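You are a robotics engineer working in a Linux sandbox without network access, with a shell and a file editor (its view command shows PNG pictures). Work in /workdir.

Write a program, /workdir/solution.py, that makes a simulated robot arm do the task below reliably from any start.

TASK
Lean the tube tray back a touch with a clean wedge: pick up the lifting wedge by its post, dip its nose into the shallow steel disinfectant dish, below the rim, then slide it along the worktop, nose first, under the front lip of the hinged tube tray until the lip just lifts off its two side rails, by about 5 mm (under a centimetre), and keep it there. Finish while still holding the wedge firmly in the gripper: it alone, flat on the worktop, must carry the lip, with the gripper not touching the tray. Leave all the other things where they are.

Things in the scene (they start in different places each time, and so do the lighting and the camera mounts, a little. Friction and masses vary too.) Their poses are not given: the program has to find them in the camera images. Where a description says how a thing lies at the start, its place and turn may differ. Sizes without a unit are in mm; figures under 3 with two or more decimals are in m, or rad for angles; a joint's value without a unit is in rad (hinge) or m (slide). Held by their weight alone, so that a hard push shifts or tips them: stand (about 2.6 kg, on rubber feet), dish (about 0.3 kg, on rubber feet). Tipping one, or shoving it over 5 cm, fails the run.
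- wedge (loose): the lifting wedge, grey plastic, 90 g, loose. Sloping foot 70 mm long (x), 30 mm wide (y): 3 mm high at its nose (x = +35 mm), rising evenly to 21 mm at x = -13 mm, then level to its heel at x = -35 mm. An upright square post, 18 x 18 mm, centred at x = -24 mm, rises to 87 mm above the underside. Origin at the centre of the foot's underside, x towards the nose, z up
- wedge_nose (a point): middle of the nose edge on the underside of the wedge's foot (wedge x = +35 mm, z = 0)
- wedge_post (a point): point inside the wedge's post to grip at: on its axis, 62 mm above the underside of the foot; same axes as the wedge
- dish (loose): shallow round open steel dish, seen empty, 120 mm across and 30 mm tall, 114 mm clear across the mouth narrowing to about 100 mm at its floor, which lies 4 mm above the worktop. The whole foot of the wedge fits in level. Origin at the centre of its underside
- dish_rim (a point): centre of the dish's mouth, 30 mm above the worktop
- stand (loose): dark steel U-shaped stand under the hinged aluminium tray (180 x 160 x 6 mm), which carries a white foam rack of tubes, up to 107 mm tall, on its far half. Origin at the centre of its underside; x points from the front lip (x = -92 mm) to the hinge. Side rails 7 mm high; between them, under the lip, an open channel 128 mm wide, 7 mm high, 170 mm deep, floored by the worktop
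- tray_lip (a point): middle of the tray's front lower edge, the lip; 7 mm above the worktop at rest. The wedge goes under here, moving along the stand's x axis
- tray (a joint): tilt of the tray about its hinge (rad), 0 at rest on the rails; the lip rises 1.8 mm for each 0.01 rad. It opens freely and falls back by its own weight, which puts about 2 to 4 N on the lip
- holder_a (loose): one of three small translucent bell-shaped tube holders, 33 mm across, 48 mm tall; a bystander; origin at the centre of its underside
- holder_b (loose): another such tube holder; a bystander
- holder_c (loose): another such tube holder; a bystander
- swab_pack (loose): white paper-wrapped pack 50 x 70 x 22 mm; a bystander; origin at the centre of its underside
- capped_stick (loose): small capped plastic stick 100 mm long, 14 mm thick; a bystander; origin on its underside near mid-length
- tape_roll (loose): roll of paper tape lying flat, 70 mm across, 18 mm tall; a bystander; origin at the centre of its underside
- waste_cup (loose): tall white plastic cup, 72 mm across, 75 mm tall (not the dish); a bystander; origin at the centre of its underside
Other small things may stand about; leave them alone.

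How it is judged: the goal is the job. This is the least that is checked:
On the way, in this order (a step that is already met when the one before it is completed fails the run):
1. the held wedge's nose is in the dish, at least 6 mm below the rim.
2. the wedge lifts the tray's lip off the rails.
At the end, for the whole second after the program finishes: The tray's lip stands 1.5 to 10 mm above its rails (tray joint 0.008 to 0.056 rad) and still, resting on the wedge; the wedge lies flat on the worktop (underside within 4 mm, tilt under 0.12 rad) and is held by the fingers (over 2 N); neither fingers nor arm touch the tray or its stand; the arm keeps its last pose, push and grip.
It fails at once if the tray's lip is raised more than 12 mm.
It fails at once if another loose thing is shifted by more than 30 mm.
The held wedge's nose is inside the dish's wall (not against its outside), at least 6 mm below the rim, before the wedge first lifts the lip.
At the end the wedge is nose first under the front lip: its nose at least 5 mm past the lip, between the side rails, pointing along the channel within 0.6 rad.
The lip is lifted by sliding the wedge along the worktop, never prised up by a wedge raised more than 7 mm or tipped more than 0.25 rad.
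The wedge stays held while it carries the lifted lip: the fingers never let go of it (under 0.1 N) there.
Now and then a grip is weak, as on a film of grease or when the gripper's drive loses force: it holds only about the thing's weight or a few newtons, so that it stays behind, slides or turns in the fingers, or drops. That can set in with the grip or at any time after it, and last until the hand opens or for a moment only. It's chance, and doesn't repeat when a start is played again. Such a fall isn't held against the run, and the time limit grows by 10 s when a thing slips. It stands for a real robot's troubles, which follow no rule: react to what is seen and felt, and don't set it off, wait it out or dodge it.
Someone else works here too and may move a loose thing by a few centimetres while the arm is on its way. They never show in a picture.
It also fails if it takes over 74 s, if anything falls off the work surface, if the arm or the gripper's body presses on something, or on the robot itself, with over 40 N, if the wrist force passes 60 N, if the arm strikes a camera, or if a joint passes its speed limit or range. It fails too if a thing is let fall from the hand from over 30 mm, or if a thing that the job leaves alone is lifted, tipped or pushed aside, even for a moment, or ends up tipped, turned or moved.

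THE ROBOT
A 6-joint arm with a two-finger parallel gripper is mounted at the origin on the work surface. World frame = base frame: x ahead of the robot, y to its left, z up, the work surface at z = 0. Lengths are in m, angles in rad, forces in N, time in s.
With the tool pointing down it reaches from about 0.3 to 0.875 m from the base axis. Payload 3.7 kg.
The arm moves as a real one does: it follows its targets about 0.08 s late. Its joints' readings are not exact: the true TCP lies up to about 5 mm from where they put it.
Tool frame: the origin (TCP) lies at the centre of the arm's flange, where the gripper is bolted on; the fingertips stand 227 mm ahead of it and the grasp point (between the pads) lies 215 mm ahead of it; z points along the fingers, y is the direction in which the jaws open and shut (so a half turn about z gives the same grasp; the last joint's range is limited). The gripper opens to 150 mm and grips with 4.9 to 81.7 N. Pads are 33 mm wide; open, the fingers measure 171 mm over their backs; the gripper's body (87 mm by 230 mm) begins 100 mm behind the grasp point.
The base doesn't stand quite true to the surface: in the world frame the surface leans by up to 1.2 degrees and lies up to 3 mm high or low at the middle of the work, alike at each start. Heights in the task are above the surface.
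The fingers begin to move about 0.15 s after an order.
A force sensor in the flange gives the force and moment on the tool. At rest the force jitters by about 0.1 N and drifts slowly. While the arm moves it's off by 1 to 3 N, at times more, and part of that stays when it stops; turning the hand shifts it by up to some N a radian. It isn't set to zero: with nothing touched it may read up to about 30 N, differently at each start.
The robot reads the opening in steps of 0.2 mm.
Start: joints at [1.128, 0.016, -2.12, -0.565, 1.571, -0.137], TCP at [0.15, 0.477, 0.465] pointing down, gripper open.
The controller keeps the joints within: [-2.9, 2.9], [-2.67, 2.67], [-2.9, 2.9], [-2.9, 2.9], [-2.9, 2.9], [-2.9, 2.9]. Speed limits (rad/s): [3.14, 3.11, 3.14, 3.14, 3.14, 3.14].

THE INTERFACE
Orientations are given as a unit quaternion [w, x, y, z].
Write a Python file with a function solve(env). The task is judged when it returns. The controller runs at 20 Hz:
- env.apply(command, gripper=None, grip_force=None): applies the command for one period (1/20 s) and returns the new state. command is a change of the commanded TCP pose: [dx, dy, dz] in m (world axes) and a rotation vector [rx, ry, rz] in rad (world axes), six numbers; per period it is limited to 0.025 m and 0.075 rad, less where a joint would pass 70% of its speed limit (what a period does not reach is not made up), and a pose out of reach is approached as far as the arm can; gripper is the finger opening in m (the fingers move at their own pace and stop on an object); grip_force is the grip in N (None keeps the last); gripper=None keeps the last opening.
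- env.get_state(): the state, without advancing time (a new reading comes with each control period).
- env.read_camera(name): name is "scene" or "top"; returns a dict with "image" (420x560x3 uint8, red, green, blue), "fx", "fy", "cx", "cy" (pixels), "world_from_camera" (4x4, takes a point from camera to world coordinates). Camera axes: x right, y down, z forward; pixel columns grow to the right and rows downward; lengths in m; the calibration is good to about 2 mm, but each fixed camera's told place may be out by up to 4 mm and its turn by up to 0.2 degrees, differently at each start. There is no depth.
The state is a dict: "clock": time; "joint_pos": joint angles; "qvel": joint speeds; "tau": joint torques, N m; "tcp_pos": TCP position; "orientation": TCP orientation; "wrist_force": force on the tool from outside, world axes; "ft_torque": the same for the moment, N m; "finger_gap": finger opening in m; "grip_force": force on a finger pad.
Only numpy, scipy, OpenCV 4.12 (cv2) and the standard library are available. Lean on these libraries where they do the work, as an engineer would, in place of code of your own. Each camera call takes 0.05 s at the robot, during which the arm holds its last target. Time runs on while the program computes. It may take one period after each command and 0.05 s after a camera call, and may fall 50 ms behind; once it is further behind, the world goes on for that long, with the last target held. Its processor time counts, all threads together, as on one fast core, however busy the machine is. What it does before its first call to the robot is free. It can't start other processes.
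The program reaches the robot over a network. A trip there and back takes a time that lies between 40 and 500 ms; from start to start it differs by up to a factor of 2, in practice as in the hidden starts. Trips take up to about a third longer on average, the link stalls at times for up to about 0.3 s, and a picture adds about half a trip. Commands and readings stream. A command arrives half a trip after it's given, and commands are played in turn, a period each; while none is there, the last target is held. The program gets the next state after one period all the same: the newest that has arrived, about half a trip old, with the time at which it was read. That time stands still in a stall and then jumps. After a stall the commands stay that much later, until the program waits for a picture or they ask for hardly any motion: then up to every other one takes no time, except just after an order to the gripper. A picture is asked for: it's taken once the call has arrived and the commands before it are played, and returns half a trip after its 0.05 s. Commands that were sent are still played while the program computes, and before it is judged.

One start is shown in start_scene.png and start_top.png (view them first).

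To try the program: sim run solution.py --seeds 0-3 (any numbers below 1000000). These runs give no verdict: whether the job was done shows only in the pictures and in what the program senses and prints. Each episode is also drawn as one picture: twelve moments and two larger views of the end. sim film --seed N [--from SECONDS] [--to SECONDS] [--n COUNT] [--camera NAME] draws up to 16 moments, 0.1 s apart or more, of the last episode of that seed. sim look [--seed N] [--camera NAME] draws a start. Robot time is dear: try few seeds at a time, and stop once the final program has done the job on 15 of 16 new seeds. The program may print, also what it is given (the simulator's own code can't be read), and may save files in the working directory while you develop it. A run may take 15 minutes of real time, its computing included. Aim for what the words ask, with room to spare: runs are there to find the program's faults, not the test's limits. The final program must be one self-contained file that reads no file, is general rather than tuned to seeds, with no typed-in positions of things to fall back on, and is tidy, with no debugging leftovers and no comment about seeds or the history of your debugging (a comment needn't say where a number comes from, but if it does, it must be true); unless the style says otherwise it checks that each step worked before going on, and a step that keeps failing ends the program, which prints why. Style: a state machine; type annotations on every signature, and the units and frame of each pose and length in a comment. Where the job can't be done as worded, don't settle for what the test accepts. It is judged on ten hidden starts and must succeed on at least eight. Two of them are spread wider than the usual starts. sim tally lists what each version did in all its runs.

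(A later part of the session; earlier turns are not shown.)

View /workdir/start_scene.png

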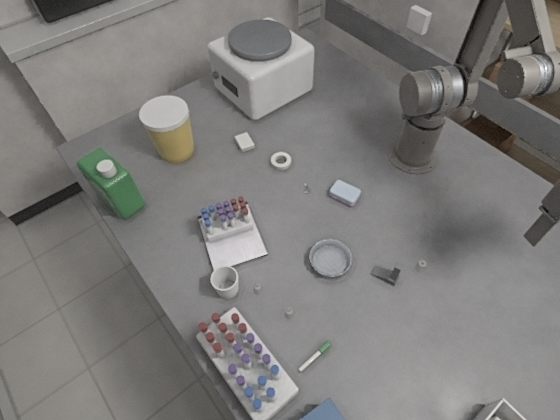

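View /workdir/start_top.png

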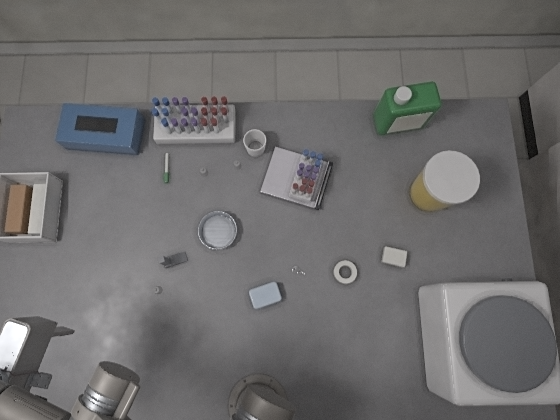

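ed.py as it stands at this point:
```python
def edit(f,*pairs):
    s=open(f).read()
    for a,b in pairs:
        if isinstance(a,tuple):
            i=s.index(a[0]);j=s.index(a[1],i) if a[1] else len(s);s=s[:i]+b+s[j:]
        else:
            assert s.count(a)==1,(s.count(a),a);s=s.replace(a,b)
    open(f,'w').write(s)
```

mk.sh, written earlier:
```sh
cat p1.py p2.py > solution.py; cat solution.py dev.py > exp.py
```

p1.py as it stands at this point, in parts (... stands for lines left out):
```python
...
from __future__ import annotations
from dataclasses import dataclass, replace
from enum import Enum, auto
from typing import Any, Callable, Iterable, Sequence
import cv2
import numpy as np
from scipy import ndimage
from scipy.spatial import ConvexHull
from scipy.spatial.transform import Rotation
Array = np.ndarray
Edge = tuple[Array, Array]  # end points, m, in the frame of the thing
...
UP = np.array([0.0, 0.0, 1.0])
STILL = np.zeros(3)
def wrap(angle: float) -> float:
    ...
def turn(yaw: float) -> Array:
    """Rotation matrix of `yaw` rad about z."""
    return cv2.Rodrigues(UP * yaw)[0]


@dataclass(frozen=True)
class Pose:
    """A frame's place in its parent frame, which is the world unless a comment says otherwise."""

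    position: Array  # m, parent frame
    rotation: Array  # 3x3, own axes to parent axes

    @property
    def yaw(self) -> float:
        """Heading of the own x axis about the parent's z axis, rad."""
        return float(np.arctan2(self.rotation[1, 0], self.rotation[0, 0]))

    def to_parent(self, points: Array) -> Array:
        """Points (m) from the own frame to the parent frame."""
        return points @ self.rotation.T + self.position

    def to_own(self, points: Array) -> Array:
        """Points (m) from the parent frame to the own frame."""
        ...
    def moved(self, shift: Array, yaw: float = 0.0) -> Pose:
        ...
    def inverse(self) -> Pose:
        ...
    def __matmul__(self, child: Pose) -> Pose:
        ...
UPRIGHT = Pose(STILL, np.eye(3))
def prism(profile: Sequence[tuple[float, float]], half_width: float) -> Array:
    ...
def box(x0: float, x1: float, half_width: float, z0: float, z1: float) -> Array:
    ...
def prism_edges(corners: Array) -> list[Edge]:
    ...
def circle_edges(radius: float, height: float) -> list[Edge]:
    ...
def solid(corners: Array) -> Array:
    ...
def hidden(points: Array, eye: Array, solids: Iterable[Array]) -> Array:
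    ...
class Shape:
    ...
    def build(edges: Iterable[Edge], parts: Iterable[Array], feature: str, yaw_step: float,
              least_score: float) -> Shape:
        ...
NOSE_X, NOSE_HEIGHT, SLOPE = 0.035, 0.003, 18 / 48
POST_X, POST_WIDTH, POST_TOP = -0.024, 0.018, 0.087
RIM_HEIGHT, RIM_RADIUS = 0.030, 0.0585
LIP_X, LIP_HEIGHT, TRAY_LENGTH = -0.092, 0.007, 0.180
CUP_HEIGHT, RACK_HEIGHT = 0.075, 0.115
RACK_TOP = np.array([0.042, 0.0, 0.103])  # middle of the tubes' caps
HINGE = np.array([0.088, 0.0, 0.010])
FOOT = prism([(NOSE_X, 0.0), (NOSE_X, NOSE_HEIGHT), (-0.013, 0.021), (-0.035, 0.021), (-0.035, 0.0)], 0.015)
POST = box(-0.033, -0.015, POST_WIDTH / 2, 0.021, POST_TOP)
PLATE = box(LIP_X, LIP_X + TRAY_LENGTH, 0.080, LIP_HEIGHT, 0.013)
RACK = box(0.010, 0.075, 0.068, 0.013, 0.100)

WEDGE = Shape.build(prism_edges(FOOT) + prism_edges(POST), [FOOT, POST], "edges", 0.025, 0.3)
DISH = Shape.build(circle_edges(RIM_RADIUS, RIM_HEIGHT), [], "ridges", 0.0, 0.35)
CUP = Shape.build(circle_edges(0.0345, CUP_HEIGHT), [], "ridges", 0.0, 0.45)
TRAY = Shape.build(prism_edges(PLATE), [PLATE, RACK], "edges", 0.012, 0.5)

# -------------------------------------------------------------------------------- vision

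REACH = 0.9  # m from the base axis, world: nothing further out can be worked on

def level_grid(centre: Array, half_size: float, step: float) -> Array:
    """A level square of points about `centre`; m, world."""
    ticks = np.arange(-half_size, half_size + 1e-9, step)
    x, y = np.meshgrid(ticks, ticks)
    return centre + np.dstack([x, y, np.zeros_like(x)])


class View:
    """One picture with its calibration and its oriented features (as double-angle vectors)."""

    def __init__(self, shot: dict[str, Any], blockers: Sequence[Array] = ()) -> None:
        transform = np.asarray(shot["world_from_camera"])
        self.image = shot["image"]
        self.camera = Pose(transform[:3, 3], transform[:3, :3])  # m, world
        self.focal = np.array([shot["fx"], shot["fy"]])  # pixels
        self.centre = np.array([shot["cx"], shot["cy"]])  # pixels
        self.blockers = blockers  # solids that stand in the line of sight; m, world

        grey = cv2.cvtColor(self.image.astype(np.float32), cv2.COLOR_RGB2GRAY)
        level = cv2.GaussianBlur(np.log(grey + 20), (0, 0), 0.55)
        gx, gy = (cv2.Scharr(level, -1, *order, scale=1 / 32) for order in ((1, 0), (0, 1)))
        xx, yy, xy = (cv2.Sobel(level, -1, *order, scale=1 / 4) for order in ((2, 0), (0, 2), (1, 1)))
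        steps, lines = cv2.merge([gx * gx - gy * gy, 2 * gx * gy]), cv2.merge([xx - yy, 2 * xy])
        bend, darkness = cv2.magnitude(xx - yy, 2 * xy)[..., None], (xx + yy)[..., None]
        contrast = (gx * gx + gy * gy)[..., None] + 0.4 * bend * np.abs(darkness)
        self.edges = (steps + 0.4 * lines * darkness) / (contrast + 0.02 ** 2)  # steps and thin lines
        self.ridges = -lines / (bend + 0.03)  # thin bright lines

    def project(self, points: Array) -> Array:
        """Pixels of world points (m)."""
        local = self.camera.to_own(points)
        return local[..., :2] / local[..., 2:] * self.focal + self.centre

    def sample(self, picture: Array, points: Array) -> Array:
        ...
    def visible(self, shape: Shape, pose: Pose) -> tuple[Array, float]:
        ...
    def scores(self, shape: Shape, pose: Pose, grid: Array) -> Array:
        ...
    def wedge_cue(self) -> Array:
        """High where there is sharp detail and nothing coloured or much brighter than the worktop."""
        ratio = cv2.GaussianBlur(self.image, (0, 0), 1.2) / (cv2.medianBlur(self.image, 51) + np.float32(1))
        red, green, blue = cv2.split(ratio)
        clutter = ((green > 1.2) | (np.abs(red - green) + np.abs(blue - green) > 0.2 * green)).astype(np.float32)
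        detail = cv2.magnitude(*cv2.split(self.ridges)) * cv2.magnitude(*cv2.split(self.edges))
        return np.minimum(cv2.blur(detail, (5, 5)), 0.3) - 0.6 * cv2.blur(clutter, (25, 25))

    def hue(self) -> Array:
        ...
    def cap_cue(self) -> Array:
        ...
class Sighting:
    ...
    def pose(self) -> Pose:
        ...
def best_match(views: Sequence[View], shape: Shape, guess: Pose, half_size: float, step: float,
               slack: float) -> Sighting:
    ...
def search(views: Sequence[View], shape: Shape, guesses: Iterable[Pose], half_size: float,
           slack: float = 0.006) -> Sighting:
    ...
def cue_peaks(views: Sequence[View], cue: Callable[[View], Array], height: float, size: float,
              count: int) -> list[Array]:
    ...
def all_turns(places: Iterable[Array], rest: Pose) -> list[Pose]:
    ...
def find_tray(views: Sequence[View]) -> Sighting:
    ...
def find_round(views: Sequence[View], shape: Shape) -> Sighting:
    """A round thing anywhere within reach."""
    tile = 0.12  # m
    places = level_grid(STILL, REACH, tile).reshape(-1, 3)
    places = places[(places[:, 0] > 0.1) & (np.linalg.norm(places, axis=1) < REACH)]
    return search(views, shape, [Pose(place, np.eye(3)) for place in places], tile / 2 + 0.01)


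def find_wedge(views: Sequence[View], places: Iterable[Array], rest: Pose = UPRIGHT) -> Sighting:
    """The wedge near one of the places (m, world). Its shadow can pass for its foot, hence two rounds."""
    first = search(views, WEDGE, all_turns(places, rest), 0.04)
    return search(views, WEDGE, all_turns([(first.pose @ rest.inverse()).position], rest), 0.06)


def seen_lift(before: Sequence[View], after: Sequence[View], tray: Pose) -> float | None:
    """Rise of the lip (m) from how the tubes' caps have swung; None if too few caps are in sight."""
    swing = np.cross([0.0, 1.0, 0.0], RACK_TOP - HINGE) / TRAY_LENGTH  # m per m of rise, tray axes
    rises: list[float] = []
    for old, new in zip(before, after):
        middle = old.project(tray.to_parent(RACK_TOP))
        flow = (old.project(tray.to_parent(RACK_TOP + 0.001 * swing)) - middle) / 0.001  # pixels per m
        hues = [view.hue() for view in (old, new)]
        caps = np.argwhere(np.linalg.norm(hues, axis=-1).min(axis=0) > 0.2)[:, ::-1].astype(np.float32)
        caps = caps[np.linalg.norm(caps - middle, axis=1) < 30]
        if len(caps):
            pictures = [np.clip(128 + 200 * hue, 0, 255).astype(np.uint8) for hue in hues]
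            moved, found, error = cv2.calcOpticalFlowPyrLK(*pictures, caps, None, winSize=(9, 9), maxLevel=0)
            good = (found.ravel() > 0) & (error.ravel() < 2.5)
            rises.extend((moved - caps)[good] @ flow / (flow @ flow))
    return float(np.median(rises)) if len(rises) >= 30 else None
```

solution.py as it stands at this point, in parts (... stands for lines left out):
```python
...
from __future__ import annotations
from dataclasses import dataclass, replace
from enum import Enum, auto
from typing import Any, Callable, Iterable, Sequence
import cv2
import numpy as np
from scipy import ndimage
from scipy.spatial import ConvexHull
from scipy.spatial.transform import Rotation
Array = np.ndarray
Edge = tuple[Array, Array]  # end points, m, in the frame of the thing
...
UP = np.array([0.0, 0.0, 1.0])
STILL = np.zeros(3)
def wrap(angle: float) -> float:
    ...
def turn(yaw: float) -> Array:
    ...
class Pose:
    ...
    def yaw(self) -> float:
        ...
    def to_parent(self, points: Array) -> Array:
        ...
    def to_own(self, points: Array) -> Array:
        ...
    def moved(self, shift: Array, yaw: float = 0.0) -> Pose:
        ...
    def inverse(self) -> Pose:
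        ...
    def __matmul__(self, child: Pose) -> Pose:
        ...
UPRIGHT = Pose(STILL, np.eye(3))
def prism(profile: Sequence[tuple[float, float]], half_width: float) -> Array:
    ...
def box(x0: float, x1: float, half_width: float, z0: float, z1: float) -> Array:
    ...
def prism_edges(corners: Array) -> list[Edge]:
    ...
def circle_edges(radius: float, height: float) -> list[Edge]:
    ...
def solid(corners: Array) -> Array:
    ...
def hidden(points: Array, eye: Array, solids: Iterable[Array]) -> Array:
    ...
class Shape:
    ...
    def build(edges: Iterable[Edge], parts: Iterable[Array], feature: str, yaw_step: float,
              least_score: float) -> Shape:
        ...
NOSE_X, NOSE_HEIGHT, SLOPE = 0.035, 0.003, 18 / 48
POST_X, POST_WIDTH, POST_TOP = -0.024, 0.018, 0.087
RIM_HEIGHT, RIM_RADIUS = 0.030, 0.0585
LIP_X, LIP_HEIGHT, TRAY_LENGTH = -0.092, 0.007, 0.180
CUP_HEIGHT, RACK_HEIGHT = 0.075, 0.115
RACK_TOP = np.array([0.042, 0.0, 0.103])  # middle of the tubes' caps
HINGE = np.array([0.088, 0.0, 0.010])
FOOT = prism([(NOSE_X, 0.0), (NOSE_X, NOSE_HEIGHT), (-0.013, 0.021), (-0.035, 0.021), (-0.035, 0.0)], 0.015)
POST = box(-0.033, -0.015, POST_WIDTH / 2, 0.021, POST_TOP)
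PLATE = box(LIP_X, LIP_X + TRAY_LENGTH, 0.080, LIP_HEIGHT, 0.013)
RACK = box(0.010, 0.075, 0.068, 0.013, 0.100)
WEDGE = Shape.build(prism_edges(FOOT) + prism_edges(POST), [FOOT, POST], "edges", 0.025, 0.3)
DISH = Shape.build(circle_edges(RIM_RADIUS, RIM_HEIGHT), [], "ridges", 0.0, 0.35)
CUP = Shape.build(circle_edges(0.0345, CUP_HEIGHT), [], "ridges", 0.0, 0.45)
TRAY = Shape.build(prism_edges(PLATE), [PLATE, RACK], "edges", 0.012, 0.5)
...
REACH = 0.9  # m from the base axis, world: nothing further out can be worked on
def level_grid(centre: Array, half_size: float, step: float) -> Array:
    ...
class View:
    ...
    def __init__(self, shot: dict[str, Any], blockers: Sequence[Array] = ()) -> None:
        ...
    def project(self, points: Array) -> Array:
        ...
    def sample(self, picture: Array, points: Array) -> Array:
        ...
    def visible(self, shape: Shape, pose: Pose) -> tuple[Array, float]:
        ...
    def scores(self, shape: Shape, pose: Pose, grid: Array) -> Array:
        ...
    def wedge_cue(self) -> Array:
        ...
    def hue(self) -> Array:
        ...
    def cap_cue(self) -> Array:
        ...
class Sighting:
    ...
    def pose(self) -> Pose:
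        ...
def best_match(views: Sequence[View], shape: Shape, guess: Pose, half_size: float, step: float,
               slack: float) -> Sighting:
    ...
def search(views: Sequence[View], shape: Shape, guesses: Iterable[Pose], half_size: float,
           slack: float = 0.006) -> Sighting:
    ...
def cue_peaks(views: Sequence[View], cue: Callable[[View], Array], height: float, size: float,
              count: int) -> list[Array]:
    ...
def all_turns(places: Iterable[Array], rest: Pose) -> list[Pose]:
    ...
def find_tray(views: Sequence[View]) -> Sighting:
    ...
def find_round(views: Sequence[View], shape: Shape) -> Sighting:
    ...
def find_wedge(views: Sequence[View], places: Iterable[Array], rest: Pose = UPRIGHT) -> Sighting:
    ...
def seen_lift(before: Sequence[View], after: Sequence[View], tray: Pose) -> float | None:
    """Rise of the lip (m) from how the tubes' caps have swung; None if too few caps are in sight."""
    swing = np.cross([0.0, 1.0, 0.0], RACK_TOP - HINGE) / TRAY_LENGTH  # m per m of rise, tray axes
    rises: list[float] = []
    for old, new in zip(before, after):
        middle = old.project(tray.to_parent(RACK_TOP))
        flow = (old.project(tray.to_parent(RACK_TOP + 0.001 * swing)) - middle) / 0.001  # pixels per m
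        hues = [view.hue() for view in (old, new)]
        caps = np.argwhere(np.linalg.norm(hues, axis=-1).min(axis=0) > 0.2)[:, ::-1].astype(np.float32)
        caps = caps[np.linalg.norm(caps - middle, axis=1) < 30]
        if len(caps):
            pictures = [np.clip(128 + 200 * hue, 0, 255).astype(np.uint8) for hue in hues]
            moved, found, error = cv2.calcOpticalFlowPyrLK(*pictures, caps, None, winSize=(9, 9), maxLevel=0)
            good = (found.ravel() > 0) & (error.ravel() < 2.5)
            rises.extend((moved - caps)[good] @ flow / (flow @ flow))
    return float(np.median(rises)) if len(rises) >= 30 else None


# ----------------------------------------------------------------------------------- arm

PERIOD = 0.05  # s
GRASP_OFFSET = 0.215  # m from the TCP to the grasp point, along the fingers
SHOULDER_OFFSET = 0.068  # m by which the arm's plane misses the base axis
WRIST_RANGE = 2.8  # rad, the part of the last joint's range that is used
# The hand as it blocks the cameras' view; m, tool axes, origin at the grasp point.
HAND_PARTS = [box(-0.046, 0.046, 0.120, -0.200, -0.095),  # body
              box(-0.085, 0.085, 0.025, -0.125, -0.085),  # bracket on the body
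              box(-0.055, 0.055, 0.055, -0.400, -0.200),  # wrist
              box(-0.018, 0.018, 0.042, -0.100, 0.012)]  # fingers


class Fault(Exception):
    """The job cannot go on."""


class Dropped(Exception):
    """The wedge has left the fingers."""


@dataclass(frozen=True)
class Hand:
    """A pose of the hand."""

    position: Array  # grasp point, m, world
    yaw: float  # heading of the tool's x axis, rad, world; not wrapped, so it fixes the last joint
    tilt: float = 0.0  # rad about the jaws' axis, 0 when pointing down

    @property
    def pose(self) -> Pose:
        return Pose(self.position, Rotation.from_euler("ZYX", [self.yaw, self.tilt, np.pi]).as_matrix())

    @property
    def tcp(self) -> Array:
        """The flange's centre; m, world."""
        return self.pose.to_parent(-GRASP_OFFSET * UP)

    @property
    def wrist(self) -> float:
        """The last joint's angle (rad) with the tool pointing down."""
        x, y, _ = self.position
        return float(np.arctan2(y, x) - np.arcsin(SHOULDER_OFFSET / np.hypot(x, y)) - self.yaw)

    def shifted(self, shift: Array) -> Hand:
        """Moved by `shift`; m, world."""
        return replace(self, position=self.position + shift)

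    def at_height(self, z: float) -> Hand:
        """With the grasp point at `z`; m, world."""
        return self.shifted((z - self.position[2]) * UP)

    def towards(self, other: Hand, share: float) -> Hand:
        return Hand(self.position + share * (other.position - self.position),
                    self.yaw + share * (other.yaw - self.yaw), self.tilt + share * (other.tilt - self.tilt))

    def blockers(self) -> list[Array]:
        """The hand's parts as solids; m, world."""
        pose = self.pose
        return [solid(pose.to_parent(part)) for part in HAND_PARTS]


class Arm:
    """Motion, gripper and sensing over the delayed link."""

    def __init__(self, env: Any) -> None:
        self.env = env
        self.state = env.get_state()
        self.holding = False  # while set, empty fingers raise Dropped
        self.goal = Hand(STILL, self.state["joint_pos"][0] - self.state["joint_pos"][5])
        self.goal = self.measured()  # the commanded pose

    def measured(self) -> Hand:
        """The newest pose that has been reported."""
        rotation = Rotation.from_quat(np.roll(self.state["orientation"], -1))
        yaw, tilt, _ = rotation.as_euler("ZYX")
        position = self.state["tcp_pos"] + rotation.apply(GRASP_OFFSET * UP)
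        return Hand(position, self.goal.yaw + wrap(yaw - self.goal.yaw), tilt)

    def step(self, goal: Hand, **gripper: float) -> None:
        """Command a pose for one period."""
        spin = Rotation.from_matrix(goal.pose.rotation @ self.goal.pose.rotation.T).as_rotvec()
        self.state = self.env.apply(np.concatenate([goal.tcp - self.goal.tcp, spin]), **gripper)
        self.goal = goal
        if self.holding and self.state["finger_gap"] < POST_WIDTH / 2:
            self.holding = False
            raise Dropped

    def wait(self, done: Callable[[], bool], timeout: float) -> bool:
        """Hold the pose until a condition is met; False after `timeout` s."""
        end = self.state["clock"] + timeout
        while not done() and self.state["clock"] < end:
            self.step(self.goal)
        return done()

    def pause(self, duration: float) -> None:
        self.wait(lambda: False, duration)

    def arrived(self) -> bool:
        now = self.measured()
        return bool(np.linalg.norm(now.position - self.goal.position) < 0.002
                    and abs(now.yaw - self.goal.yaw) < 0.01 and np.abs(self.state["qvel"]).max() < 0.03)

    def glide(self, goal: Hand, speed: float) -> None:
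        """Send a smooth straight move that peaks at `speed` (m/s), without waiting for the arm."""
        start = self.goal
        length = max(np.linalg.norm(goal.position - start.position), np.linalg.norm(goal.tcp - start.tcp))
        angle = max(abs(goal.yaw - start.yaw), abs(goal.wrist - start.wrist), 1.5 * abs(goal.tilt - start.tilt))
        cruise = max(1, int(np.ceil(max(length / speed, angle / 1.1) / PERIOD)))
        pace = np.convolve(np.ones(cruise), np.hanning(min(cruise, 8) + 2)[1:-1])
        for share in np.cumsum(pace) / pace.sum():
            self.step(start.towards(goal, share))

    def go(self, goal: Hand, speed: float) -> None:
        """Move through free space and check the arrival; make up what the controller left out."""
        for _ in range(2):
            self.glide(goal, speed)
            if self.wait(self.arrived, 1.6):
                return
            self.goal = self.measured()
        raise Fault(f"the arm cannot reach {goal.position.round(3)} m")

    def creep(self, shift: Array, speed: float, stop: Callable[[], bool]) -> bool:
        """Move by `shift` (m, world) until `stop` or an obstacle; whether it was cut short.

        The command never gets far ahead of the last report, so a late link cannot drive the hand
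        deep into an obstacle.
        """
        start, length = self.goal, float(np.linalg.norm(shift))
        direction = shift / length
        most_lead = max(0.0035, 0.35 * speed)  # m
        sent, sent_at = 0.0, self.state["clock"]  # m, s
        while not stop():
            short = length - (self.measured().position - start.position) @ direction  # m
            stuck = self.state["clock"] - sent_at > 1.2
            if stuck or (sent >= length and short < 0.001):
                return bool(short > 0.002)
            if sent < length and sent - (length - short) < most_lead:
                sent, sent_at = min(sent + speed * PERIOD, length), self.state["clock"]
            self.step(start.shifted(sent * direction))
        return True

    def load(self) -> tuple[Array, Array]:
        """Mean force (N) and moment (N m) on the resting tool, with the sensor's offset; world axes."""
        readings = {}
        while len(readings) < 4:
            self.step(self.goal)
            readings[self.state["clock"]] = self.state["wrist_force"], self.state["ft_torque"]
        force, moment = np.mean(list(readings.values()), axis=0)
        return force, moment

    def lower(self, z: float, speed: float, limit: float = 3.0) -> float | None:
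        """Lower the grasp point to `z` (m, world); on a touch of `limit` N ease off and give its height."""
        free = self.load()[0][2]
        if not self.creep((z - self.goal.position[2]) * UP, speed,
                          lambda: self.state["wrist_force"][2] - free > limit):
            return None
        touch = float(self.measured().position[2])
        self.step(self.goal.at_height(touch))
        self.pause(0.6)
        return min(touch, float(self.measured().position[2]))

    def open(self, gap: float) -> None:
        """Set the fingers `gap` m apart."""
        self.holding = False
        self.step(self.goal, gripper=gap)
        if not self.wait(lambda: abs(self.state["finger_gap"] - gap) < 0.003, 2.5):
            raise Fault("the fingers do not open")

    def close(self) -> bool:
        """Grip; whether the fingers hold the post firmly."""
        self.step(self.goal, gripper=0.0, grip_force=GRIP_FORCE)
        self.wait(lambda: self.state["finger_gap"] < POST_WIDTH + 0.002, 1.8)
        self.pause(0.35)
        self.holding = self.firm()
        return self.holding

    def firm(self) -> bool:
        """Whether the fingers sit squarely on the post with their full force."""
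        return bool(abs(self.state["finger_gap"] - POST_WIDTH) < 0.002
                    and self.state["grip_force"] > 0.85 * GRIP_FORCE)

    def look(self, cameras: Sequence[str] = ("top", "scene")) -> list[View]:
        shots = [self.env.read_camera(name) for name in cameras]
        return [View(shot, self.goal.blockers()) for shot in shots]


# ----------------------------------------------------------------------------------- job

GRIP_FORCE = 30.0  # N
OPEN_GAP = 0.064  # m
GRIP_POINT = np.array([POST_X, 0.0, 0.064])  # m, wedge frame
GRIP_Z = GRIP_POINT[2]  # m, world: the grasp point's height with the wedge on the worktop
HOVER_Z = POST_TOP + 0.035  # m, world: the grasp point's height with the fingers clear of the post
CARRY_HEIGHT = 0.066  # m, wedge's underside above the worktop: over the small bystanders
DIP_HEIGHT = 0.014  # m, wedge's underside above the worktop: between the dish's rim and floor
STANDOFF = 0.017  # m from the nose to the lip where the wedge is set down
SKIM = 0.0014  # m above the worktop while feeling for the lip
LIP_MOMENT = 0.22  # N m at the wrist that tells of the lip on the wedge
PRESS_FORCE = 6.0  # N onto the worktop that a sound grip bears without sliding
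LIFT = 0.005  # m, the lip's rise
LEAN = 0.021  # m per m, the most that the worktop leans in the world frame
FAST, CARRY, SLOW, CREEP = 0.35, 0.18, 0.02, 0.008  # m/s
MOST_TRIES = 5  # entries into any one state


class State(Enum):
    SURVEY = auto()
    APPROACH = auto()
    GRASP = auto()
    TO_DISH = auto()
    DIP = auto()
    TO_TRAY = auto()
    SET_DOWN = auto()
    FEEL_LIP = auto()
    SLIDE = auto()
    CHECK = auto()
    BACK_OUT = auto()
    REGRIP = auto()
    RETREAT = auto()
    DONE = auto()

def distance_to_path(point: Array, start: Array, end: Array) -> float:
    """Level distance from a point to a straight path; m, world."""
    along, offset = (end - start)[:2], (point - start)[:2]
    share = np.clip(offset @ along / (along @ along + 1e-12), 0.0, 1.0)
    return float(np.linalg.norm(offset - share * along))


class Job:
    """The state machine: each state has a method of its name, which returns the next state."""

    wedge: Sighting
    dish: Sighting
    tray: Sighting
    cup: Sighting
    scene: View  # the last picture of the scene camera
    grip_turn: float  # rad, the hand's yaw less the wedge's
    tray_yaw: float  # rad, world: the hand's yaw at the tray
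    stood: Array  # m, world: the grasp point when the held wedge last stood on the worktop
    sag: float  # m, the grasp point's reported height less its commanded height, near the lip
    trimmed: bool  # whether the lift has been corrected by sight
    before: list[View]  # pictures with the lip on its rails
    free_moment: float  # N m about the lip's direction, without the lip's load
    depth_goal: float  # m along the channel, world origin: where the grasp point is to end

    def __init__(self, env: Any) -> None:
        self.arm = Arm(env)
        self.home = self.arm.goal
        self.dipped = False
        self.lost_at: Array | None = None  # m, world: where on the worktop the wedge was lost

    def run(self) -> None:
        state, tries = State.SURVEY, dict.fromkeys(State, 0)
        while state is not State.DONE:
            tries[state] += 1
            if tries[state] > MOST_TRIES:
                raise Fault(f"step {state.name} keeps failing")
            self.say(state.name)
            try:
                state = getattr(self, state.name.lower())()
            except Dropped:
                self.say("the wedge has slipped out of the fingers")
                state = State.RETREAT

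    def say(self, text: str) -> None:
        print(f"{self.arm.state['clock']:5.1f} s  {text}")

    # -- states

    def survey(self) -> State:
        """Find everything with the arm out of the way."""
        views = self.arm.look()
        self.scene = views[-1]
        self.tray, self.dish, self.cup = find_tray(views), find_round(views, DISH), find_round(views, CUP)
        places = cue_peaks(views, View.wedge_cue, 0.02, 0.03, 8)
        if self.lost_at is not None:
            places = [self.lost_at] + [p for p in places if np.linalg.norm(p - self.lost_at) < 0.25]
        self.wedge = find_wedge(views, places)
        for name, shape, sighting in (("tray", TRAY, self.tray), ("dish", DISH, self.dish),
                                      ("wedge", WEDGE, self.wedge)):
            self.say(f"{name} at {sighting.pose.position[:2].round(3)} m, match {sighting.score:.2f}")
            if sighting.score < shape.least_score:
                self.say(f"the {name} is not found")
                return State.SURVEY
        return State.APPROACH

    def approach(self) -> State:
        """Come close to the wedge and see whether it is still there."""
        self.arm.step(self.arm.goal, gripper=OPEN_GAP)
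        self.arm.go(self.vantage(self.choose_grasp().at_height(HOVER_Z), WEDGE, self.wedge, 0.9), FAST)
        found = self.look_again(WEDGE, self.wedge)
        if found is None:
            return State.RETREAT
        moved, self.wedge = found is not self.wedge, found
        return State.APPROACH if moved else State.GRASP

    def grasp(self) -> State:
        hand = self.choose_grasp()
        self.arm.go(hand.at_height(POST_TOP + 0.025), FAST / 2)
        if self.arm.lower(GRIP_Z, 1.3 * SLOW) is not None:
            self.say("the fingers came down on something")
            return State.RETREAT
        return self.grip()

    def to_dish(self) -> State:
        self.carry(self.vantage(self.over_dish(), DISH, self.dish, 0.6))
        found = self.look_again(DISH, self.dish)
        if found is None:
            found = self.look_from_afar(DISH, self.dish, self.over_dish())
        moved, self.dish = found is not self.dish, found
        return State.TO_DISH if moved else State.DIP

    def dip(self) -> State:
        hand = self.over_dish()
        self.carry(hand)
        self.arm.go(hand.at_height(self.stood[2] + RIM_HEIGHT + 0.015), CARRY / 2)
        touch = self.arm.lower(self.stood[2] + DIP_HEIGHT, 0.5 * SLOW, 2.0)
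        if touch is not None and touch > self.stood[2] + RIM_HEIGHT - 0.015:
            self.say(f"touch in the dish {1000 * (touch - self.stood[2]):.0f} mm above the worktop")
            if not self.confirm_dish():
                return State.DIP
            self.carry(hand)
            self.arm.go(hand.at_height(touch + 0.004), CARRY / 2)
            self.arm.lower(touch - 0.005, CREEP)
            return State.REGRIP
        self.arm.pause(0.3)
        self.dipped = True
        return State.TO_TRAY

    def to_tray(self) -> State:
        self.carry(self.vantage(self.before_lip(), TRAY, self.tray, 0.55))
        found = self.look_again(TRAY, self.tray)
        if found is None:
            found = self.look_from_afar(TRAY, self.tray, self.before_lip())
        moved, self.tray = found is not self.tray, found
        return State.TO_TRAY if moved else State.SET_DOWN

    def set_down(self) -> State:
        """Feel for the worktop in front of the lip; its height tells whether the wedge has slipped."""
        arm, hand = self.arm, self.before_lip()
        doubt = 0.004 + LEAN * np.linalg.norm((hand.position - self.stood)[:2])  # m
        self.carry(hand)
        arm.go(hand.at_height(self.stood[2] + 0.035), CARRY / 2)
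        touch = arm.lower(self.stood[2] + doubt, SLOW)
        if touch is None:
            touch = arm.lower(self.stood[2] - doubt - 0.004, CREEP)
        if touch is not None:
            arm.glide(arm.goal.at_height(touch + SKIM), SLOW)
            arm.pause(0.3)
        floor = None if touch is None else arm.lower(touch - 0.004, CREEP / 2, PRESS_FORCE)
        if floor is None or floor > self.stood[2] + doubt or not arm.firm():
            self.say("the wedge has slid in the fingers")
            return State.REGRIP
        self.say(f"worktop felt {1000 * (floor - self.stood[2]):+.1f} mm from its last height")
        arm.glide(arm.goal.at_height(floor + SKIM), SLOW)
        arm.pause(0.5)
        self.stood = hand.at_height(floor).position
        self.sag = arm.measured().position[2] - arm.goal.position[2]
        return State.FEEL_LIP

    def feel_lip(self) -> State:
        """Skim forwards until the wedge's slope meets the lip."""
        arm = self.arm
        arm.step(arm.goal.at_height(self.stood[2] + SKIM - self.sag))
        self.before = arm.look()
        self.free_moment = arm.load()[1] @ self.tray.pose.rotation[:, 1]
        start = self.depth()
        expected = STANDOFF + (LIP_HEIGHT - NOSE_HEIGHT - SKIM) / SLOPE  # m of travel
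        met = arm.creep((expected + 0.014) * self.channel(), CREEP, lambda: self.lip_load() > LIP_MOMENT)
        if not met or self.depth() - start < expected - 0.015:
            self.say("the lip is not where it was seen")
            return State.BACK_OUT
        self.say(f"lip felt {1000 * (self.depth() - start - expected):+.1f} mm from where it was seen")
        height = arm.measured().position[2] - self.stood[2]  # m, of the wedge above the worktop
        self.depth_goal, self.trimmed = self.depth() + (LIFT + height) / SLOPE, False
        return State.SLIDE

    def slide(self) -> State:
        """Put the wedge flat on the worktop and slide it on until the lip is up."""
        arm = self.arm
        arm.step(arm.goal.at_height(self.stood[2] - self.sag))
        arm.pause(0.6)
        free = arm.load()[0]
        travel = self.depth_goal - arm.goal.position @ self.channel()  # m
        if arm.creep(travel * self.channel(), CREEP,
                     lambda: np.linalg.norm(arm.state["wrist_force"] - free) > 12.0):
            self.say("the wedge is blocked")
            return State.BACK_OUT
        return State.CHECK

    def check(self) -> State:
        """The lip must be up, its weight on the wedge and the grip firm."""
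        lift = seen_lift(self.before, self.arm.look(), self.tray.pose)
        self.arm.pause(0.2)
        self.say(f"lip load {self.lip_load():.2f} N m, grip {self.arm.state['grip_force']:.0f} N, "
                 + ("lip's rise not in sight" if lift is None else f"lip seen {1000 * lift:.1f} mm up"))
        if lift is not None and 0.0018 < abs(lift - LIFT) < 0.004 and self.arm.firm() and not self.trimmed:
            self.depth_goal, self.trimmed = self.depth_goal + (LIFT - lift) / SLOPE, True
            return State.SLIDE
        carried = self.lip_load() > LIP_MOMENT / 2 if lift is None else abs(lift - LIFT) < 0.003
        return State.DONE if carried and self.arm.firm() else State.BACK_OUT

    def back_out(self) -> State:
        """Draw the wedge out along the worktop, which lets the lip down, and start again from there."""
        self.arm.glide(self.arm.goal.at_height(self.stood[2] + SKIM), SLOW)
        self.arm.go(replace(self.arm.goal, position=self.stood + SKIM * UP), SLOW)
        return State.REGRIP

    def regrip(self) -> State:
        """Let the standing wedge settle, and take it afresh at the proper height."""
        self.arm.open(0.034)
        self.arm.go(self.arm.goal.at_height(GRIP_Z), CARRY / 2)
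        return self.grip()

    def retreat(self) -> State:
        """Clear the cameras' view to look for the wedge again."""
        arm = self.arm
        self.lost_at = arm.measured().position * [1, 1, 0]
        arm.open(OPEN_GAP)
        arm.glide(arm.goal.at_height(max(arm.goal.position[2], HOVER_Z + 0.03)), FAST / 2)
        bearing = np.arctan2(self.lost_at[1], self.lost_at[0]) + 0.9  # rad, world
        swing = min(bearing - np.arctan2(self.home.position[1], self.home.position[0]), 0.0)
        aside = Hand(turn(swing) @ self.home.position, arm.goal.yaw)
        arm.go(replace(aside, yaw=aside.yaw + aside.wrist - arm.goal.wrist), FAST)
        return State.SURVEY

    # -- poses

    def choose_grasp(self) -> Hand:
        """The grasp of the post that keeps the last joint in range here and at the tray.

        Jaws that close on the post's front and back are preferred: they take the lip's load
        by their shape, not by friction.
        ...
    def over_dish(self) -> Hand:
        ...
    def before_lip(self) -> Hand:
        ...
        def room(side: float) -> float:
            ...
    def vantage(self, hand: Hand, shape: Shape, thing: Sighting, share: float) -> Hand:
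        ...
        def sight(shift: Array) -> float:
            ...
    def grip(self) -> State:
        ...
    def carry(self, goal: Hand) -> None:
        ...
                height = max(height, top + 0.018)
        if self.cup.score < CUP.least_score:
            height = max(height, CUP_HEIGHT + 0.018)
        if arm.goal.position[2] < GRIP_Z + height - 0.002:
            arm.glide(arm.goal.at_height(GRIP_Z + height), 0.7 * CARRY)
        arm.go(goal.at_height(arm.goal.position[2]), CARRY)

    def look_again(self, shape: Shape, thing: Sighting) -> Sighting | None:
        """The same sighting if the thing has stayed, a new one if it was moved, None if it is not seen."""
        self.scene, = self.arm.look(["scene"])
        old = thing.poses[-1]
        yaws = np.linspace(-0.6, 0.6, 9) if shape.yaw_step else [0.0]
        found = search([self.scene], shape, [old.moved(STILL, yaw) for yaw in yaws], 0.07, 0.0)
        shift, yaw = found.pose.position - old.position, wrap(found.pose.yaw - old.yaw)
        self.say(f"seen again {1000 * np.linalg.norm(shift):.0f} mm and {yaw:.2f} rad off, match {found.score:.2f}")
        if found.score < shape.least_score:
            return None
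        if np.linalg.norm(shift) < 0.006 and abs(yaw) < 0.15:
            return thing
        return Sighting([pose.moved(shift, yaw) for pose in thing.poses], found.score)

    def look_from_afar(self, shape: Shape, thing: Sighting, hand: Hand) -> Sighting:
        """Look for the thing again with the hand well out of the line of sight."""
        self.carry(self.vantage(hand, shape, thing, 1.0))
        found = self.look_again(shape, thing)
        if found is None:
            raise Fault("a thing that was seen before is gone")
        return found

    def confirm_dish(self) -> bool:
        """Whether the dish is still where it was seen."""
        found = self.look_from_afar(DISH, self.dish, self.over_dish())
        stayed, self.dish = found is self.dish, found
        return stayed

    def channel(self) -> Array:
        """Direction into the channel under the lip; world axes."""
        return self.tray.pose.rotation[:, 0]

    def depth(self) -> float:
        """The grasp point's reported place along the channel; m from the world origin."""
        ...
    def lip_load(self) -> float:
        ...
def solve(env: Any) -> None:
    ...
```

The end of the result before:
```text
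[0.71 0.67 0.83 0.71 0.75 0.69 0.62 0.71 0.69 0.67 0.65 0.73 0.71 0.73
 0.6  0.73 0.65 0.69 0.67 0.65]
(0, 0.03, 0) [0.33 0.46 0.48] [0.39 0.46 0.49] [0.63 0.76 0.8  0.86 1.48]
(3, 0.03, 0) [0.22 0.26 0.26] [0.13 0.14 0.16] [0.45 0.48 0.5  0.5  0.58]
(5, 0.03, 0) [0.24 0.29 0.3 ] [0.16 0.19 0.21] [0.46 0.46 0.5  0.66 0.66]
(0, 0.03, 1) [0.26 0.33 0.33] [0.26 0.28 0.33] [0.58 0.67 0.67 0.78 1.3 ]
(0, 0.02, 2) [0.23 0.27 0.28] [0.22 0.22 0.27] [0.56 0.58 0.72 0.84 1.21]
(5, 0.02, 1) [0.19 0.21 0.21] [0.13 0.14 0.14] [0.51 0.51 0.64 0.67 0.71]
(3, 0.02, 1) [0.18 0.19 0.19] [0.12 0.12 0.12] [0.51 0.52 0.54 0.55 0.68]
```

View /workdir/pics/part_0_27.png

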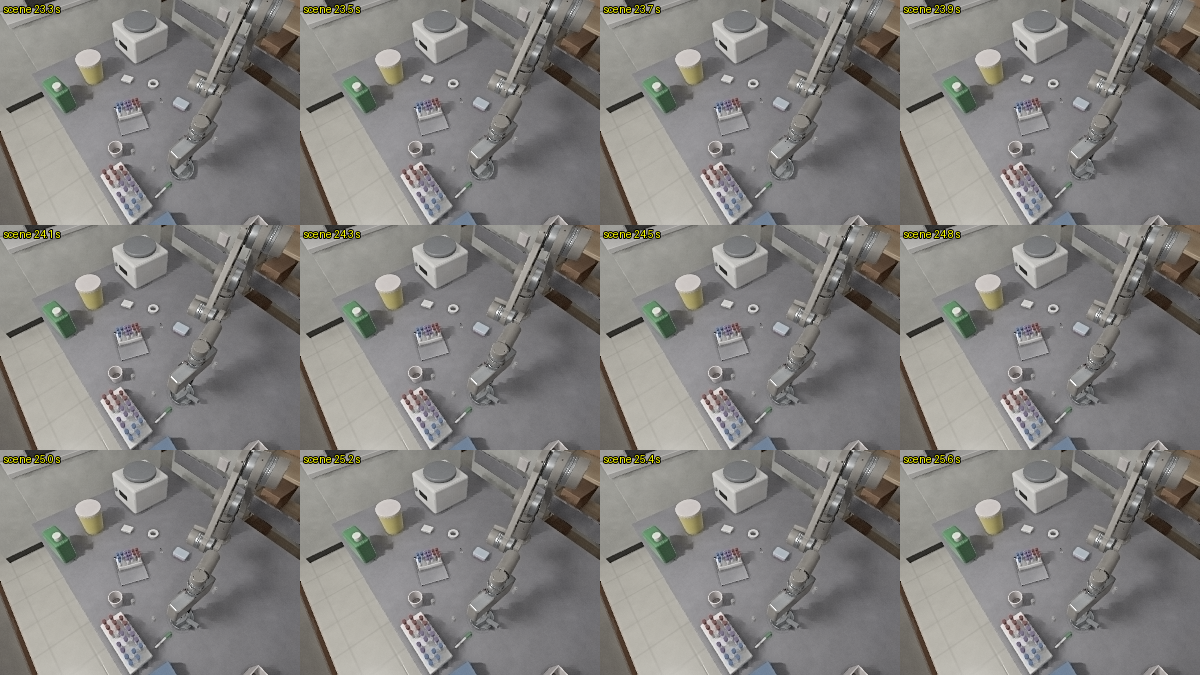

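```bash
cd /workdir; python3 - <<'E'
from ed import edit
edit('p1.py',(("        xx, yy, xy = (cv2.Sobel","    def project("),'''        steps, step_size = cv2.merge([gx * gx - gy * gy, 2 * gx * gy]), (gx * gx + gy * gy)[..., None]
        lines, bend, darkness = curvature(level)
        contrast = step_size + 0.4 * bend * np.abs(darkness)
        self.edges = (steps + 0.4 * lines * darkness) / (contrast + 0.02 ** 2)  # steps and thin lines
        self.sharpness = (bend / (bend + 0.03))[..., 0]
        lines, bend, _ = curvature(cv2.morphologyEx(level, cv2.MORPH_TOPHAT, np.ones((3, 3))))
        self.ridges = -lines / (bend + 0.02)  # thin bright lines alone

'''),
("class View:",'''def curvature(picture: Array) -> tuple[Array, Array, Array]:
    """The Hessian of a picture: its directed part, the size of that part, and its trace."""
    xx, yy, xy = (cv2.Sobel(picture, -1, *order, scale=1 / 4) for order in ((2, 0), (0, 2), (1, 1)))
    return cv2.merge([xx - yy, 2 * xy]), cv2.magnitude(xx - yy, 2 * xy)[..., None], (xx + yy)[..., None]


class View:'''),
("cv2.magnitude(*cv2.split(self.ridges)) *","self.sharpness *"),
('"ridges", 0.0, 0.35','"ridges", 0.0, 0.2'),('"ridges", 0.0, 0.45','"ridges", 0.0, 0.35'),
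('"edges", 0.025, 0.3','"edges", 0.025, 0.36'),
(("def find_wedge(","def seen_lift"),'''def find_wedge(views: Sequence[View], places: Iterable[Array]) -> Sighting:
    """The standing wedge near one of the places (m, world). Its shadow can pass for its foot, hence two rounds."""
    first = search(views, WEDGE, all_turns(places, UPRIGHT), 0.04)
    return search(views, WEDGE, all_turns([first.pose.position], UPRIGHT), 0.06)


def find_fallen_wedge(views: Sequence[View], places: Sequence[Array], propped: bool) -> Sighting:
    """The wedge on a side or on its back near one of the places (m, world), perhaps propped on a rim."""
    corners = np.vstack([FOOT, POST])
    guesses = []
    for axis in ([1.0, 0.0, 0.0], [-1.0, 0.0, 0.0], [0.0, -1.0, 0.0]):  # wedge axes
        for lean in (1.63, 1.42, 1.21, 1.0, 0.8) if propped else (1.63,):  # rad
            rotation = Rotation.from_rotvec(lean * np.array(axis)).as_matrix()
            turned = corners @ rotation.T
            rest = Pose(-np.append(turned[:, :2].mean(axis=0), turned[:, 2].min()), rotation)
            guesses += all_turns(places, rest)
    return search(views, WEDGE, guesses, 0.06)


'''),
('''    @property
    def yaw(self) -> float:
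        """Heading of the own x axis about the parent's z axis, rad."""
        return float(np.arctan2(self.rotation[1, 0], self.rotation[0, 0]))
''','''    @property
    def yaw(self) -> float:
        """Heading of the own x axis about the parent's z axis, rad."""
        return float(np.arctan2(self.rotation[1, 0], self.rotation[0, 0]))

    @property
    def lean(self) -> float:
        """Angle between the own and the parent's z axis, rad."""
        return float(np.arccos(np.clip(self.rotation[2, 2], -1.0, 1.0)))
'''))
edit('p2.py',
("box(-0.085, 0.085, 0.025","box(-0.085, 0.0, 0.025"),
(("    def lower(","    def open("),'''    def lower(self, z: float, speed: float, limit: float = 3.0) -> float | None:
        """Lower the grasp point to `z` (m, world); on a touch of `limit` N ease off and give its height.

        The moving sensor is off by a few newtons, so a touch counts only if the force goes on
        rising while the arm stops.
        """
        for _ in range(4):
            free = self.load()[0][2]
            if not self.creep((z - self.goal.position[2]) * UP, speed,
                              lambda: self.state["wrist_force"][2] - free > limit):
                return None
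            readings = [(self.measured().position[2], self.state["wrist_force"][2] - free)]
            eased, end = self.goal.at_height(readings[0][0]), self.state["clock"] + 0.6
            while self.state["clock"] < end:
                self.step(eased)
                readings.append((self.measured().position[2], self.state["wrist_force"][2] - free))
            heights, forces = np.transpose(readings)
            if forces.max() > SURE_TOUCH:
                return float(heights.min())
            if self.goal.position[2] < z + 0.001:
                return None
        raise Fault("the hand is held up by something that it cannot feel")

'''),
("WRIST_RANGE = 2.8","SURE_TOUCH = 5.0  # N, more than the force sensor's error\nGRIP_FORCE = 30.0  # N\nWRIST_RANGE = 2.8"),
("GRIP_FORCE = 30.0  # N\nOPEN_GAP","OPEN_GAP"),
("MOST_TRIES = 5","MOST_TRIES = 6"),
("    RETREAT = auto()\n","    RETREAT = auto()\n    STAND_UP = auto()\n"),
("        self.dipped = False\n","        self.dipped = False\n        self.bumped = False  # whether the last dip was cut short by a touch\n"),
(("        places = cue_peaks(views, View.wedge_cue","        for name, shape"),'''        places = cue_peaks(views, View.wedge_cue, 0.02, 0.03, 8)
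        if self.lost_at is None:
            self.wedge = find_wedge(views, places)
        else:
            self.wedge = self.find_lost_wedge(views, places, self.lost_at)
'''),
('''                return State.SURVEY
        return State.APPROACH
''','''                return State.SURVEY
        return State.STAND_UP if self.wedge.pose.lean > 0.1 else State.APPROACH
'''),
(("        touch = self.arm.lower(self.stood[2] + DIP_HEIGHT","        self.arm.pause(0.3)"),'''        touch = self.arm.lower(self.stood[2] + DIP_HEIGHT, 0.6 * SLOW)
        if touch is not None and touch > self.stood[2] + RIM_HEIGHT - 0.015:
            self.say(f"touch in the dish {1000 * (touch - self.stood[2]):.0f} mm above the worktop")
            if self.bumped:  # twice over the dish's middle: the wedge hangs low and stands on its floor
                self.bumped = False
                return State.REGRIP
            found = self.look_from_afar(DISH, self.dish, hand)
            self.bumped, self.dish = found is self.dish, found
            return State.DIP
'''),
(("    def confirm_dish","    def channel"),''),
("    # -- poses\n",'''    def stand_up(self) -> State:
        """Take the fallen wedge with the hand tilted one way, and set it down tilted the other way."""
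        arm, fallen = self.arm, self.wedge.pose
        heading = np.arctan2(fallen.rotation[1, 2], fallen.rotation[0, 2])  # rad, world: foot to post's top
        hand = Hand(fallen.to_parent(GRIP_POINT), heading, fallen.lean / 2)
        hand = replace(hand, yaw=hand.yaw + hand.wrist - wrap(hand.wrist))
        if abs(hand.wrist) > WRIST_RANGE - 0.6:
            hand = replace(hand, yaw=hand.yaw + np.copysign(np.pi, hand.wrist), tilt=-hand.tilt)
        arm.glide(hand.at_height(HOVER_Z + 0.04), FAST)
        arm.go(hand.at_height(hand.position[2] + 0.032), CARRY)
        touch = arm.lower(hand.position[2], 0.7 * SLOW)
        if touch is not None:
            arm.go(hand.at_height(touch + 0.002), SLOW)
        if not arm.close():
            self.say("the fallen wedge was missed")
            return State.RETREAT

        level = replace(arm.goal, tilt=-hand.tilt)
        held = level.pose @ (arm.goal.pose.inverse() @ fallen)  # the wedge once it is swung upright
        by_dish = np.linalg.norm((fallen.position - self.dish.pose.position)[:2]) < 0.11
        spot = self.dish.pose.position if by_dish else fallen.position * [1, 1, 0]  # m, world
        down = level.shifted(spot - held.position)
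        clear = down.position[2] + RIM_HEIGHT + 0.025  # m, world
        arm.glide(arm.goal.at_height(clear), 0.7 * CARRY)
        arm.glide(down.at_height(clear), FAST)
        arm.go(down.shifted(0.02 * UP), CARRY / 2)
        if arm.lower(down.position[2] - 0.02, 0.6 * SLOW) is None:
            self.say("no worktop felt: the wedge slides in the fingers")
        arm.open(OPEN_GAP)
        arm.glide(arm.goal.at_height(HOVER_Z + 0.02), CARRY)
        self.wedge = Sighting([Pose(spot + pose.position - fallen.position, turn(held.yaw))
                               for pose in self.wedge.poses], self.wedge.score)
        return State.APPROACH

    # -- poses
'''),
("    def look_again(",'''    def find_lost_wedge(self, views: Sequence[View], places: Sequence[Array], lost_at: Array) -> Sighting:
        """The wedge, standing or fallen, near where it was lost; m, world."""
        near = [lost_at] + [place for place in places if np.linalg.norm(place - lost_at) < 0.16][:2]
        standing = find_wedge(views, near)
        if standing.score > 0.55:
            return standing
        propped = bool(np.linalg.norm(lost_at - self.dish.pose.position) < 0.12)
        return max(standing, find_fallen_wedge(views, near, propped), key=lambda sighting: sighting.score)

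    def look_again('''),
)
E
sh mk.sh; OMP_NUM_THREADS=1 python3 t2.py | cut -c1-150 | awk '{print}' | head -30; cat > t11.py <<'E'
from solution import *
import pickle,glob,time
print([round(find_round([View(d[n][0]) for n in('top','scene')],CUP).score,2) for d in (pickle.load(open(f,'rb')) for f in sorted(glob.glob('data/c_*')))])
log,shots=pickle.load(open('data/r_4632589716834.pkl','rb'));V=[View(s[1]) for s in shots[6:8]];L=np.array([.56,.275,0])
t=time.process_time();near=[L]+[p for p in cue_peaks(V,View.wedge_cue,.02,.03,8) if np.linalg.norm(p-L)<.16][:2];print(near,find_wedge(V,near).score,find_round(V,DISH).score)
s=find_fallen_wedge(V,near,True);print(s.score,s.pose.lean,s.poses,time.process_time()-t);T=[]
for v,q in zip(V,s.poses):
    w=80;u=np.rint(v.project(q.position));z=6;im=cv2.resize(cv2.getRectSubPix(v.image,(w,w),(u[0]+.5,u[1]+.5))[...,::-1],None,fx=z,fy=z,interpolation=cv2.INTER_CUBIC)
    for a in v.project(q.to_parent(WEDGE.points[v.visible(WEDGE,q)[0]])):
        a=(a-u-.5+w/2)*z;cv2.circle(im,(int(a[0]),int(a[1])),1,(0,255,255),-1)
    T.append(im)
cv2.imwrite('z.png',np.hstack(T))
E
OMP_NUM_THREADS=1 python3 t11.py
```

View /workdir/z.png

```text
0 | w 0.54 [0.615 0.273] -2.39 [6. 0.]0| d 0.39 [0.49  0.175] 0.00 [8.  0.5]| t 0.92 [ 0.5  -0.34] -2.21 [12.   4.5]0 t 2.2
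1 | w 0.53 [0.571 0.404] 2.79 [-9.  2.]0| d 0.43 [0.576 0.087] 0.00 [-6.   3.5]| t 0.93 [ 0.552 -0.225] -1.73 [-2.5  4. ]0 t 2.1
2 | w 0.51 [0.545 0.356] 0.25 [-0.5 -6.5]0| d 0.42 [0.628 0.151] 0.00 [ 4. -5.]| t 0.91 [ 0.559 -0.159] -1.81 [ 9. -5.]0 t 2.2
3 | w 0.59 [0.526 0.331] 1.99 [-1.  -5.5]1| d 0.43 [0.524 0.107] 0.00 [ 0.5 -3. ]| t 0.85 [ 0.465 -0.217] -1.61 [ 2.5 -1. ]0 t 2.2
4 | w 0.61 [0.353 0.259] 1.75 [0.5 2. ]0| d 0.41 [0.405 0.437] 0.00 [-2. -2.]| t 0.92 [ 0.558 -0.081] -1.51 [2.5 1. ]0 t 2.2
5 | w 0.56 [0.535 0.415] 1.50 [-4.5 -6. ]0| d 0.35 [0.655 0.135] 0.00 [-2.5 -4.5]| t 0.91 [ 0.538 -0.241] -2.07 [-1.5 -2. ]0 t 2.4
6 | w 0.57 [0.585 0.051] -0.75 [-7.  0.]0| d 0.35 [0.482 0.416] 0.00 [-8.5 -5.5]| t 0.90 [ 0.504 -0.238] -1.77 [-4.5  1. ]0 t 2.1
7 | w 0.53 [0.422 0.315] 0.72 [-4.5 -5. ]0| d 0.31 [0.65  0.214] 0.00 [-2.5 -4.5]| t 0.90 [ 0.617 -0.246] -1.98 [-1. -2.]0 t 3.0
8 | w 0.52 [0.585 0.134] -3.04 [ 7. -4.]0| d 0.42 [0.53  0.395] 0.00 [ 3. -5.]| t 0.90 [ 0.524 -0.171] -1.69 [10. -3.]0 t 2.3
9 | w 0.45 [0.573 0.154] -1.27 [-5.  -3.5]1| d 0.39 [0.525 0.29 ] 0.00 [-6.  -2.5]| t 0.93 [ 0.441 -0.147] -1.42 [-0.5 -1. ]0 t 2.3
10 | w 0.55 [0.449 0.326] -1.99 [-2.  -3.5]0| d 0.41 [0.617 0.204] 0.00 [-3. -4.]| t 0.91 [ 0.6   -0.138] -1.96 [ 4.5 -2.5]0 t 2.3
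11 | w 0.62 [0.596 0.176] -0.95 [-7.5 -1.5]1| d 0.44 [0.59  0.314] 0.00 [-6.5 -1.5]| t 0.87 [ 0.409 -0.327] -1.90 [-2.  6.]0 t 2.3
12 | w 0.66 [0.515 0.387] -1.27 [-2. -1.]0| d 0.45 [0.583 0.082] 0.00 [2.5 0. ]| t 0.90 [ 0.507 -0.166] -1.81 [8. 1.]0 t 2.2
13 | w 0.54 [0.472 0.468] -1.94 [-3. -1.]1| d 0.44 [0.5   0.189] 0.00 [-3.  1.]| t 0.91 [ 0.517 -0.225] -1.56 [-0.5  2. ]0 t 2.5
14 | w 0.61 [0.44  0.103] 2.37 [-4.5 -1.5]1| d 0.38 [0.623 0.319] 0.00 [-6. -1.]| t 0.90 [ 0.603 -0.1  ] -0.81 [ 1.  -0.5]0 t 2.2
15 | w 0.64 [0.502 0.208] -1.32 [-10.5   2.5]0| d 0.29 [0.629 0.297] 0.00 [-11.5   2. ]| t 0.92 [ 0.487 -0.299] -2.21 [-6.  8.]0 t 2.1
16 | w 0.51 [0.629 0.158] -2.72 [-5. -1.]1| d 0.40 [0.614 0.344] 0.00 [-6. -1.]| t 0.90 [ 0.655 -0.204] -1.58 [0.5 3. ]1 t 2.0
17 | w 0.48 [0.511 0.228] -2.24 [-5. -1.]0| d 0.45 [0.572 0.373] 0.00 [-5.5 -4. ]| t 0.90 [ 0.51  -0.229] -2.14 [-0.5 -3.5]0 t 2.0
18 | w 0.55 [0.432 0.326] 0.07 [ -7.  -11.5]1| d 0.39 [0.463 0.059] 0.00 [ -2.5 -10. ]| t 0.91 [ 0.552 -0.184] -1.62 [-1.5  1.5]0 t 2.1
19 | w 0.57 [0.558 0.163] -1.45 [1.5 0.5]0| d 0.38 [0.531 0.283] 0.00 [ 2.  -0.5]| t 0.92 [ 0.551 -0.257] -2.33 [8. 5.]0 t 2.0
20 | w 0.60 [0.665 0.243] 1.52 [1. 2.]2| d 0.42 [0.463 0.25 ] 0.00 [4.  4.5]| t 0.89 [ 0.543 -0.106] -1.69 [5.5 2.5]0 t 2.1
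21 | w 0.59 [0.572 0.299] 1.92 [ 1.  -7.5]0| d 0.40 [0.465 0.442] 0.00 [-0.5 -7.5]| t 0.92 [ 0.52  -0.209] -1.36 [ 7.5 -1.5]0 t 2.1
22 | w 0.60 [0.472 0.022] -2.52 [-0.5 -1. ]1| d 0.40 [0.502 0.366] 0.00 [-5.  -2.5]| t 0.91 [ 0.498 -0.254] -1.28 [2.5 1. ]0 t 2.0
23 | w 0.57 [0.454 0.342] -2.92 [ 0. -6.]1| d 0.42 [0.62 0.1 ] 0.00 [ 2.  -6.5]| t 0.91 [ 0.534 -0.265] -2.06 [ 6. -7.]1 t 2.0
[ -0.629  -2.748 -15.208] [[-0.296  5.173]
 [ 0.015  5.343]
 [ 0.28   4.85 ]]
[0.45, 0.46, 0.51, 0.59, 0.42, 0.56, 0.58, 0.48, 0.53, 0.64, 0.59, 0.61, 0.49, 0.64, 0.7, 0.53, 0.58, 0.49, 0.6, 0.56, 0.62, 0.56, 0.59, 0.7]
[array([0.56 , 0.275, 0.   ]), array([0.58, 0.32, 0.  ]), array([0.535, 0.32 , 0.   ])] 0.3174449801445007 0.47845676541328436
0.5692199766635895 1.21 [Pose(position=array([0.59513869, 0.28288242, 0.01403424]), rotation=array([[ 0.98884077, -0.05259152, -0.1393846 ],
       [ 0.14897629,  0.34907998,  0.92517525],
       [ 0.        , -0.935616  ,  0.3530194 ]])), Pose(position=array([0.59313869, 0.28688242, 0.01403424]), rotation=array([[ 0.98884077, -0.05259152, -0.1393846 ],
       [ 0.14897629,  0.34907998,  0.92517525],
       [ 0.        , -0.935616  ,  0.3530194 ]]))] 6.6234711850000005
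```

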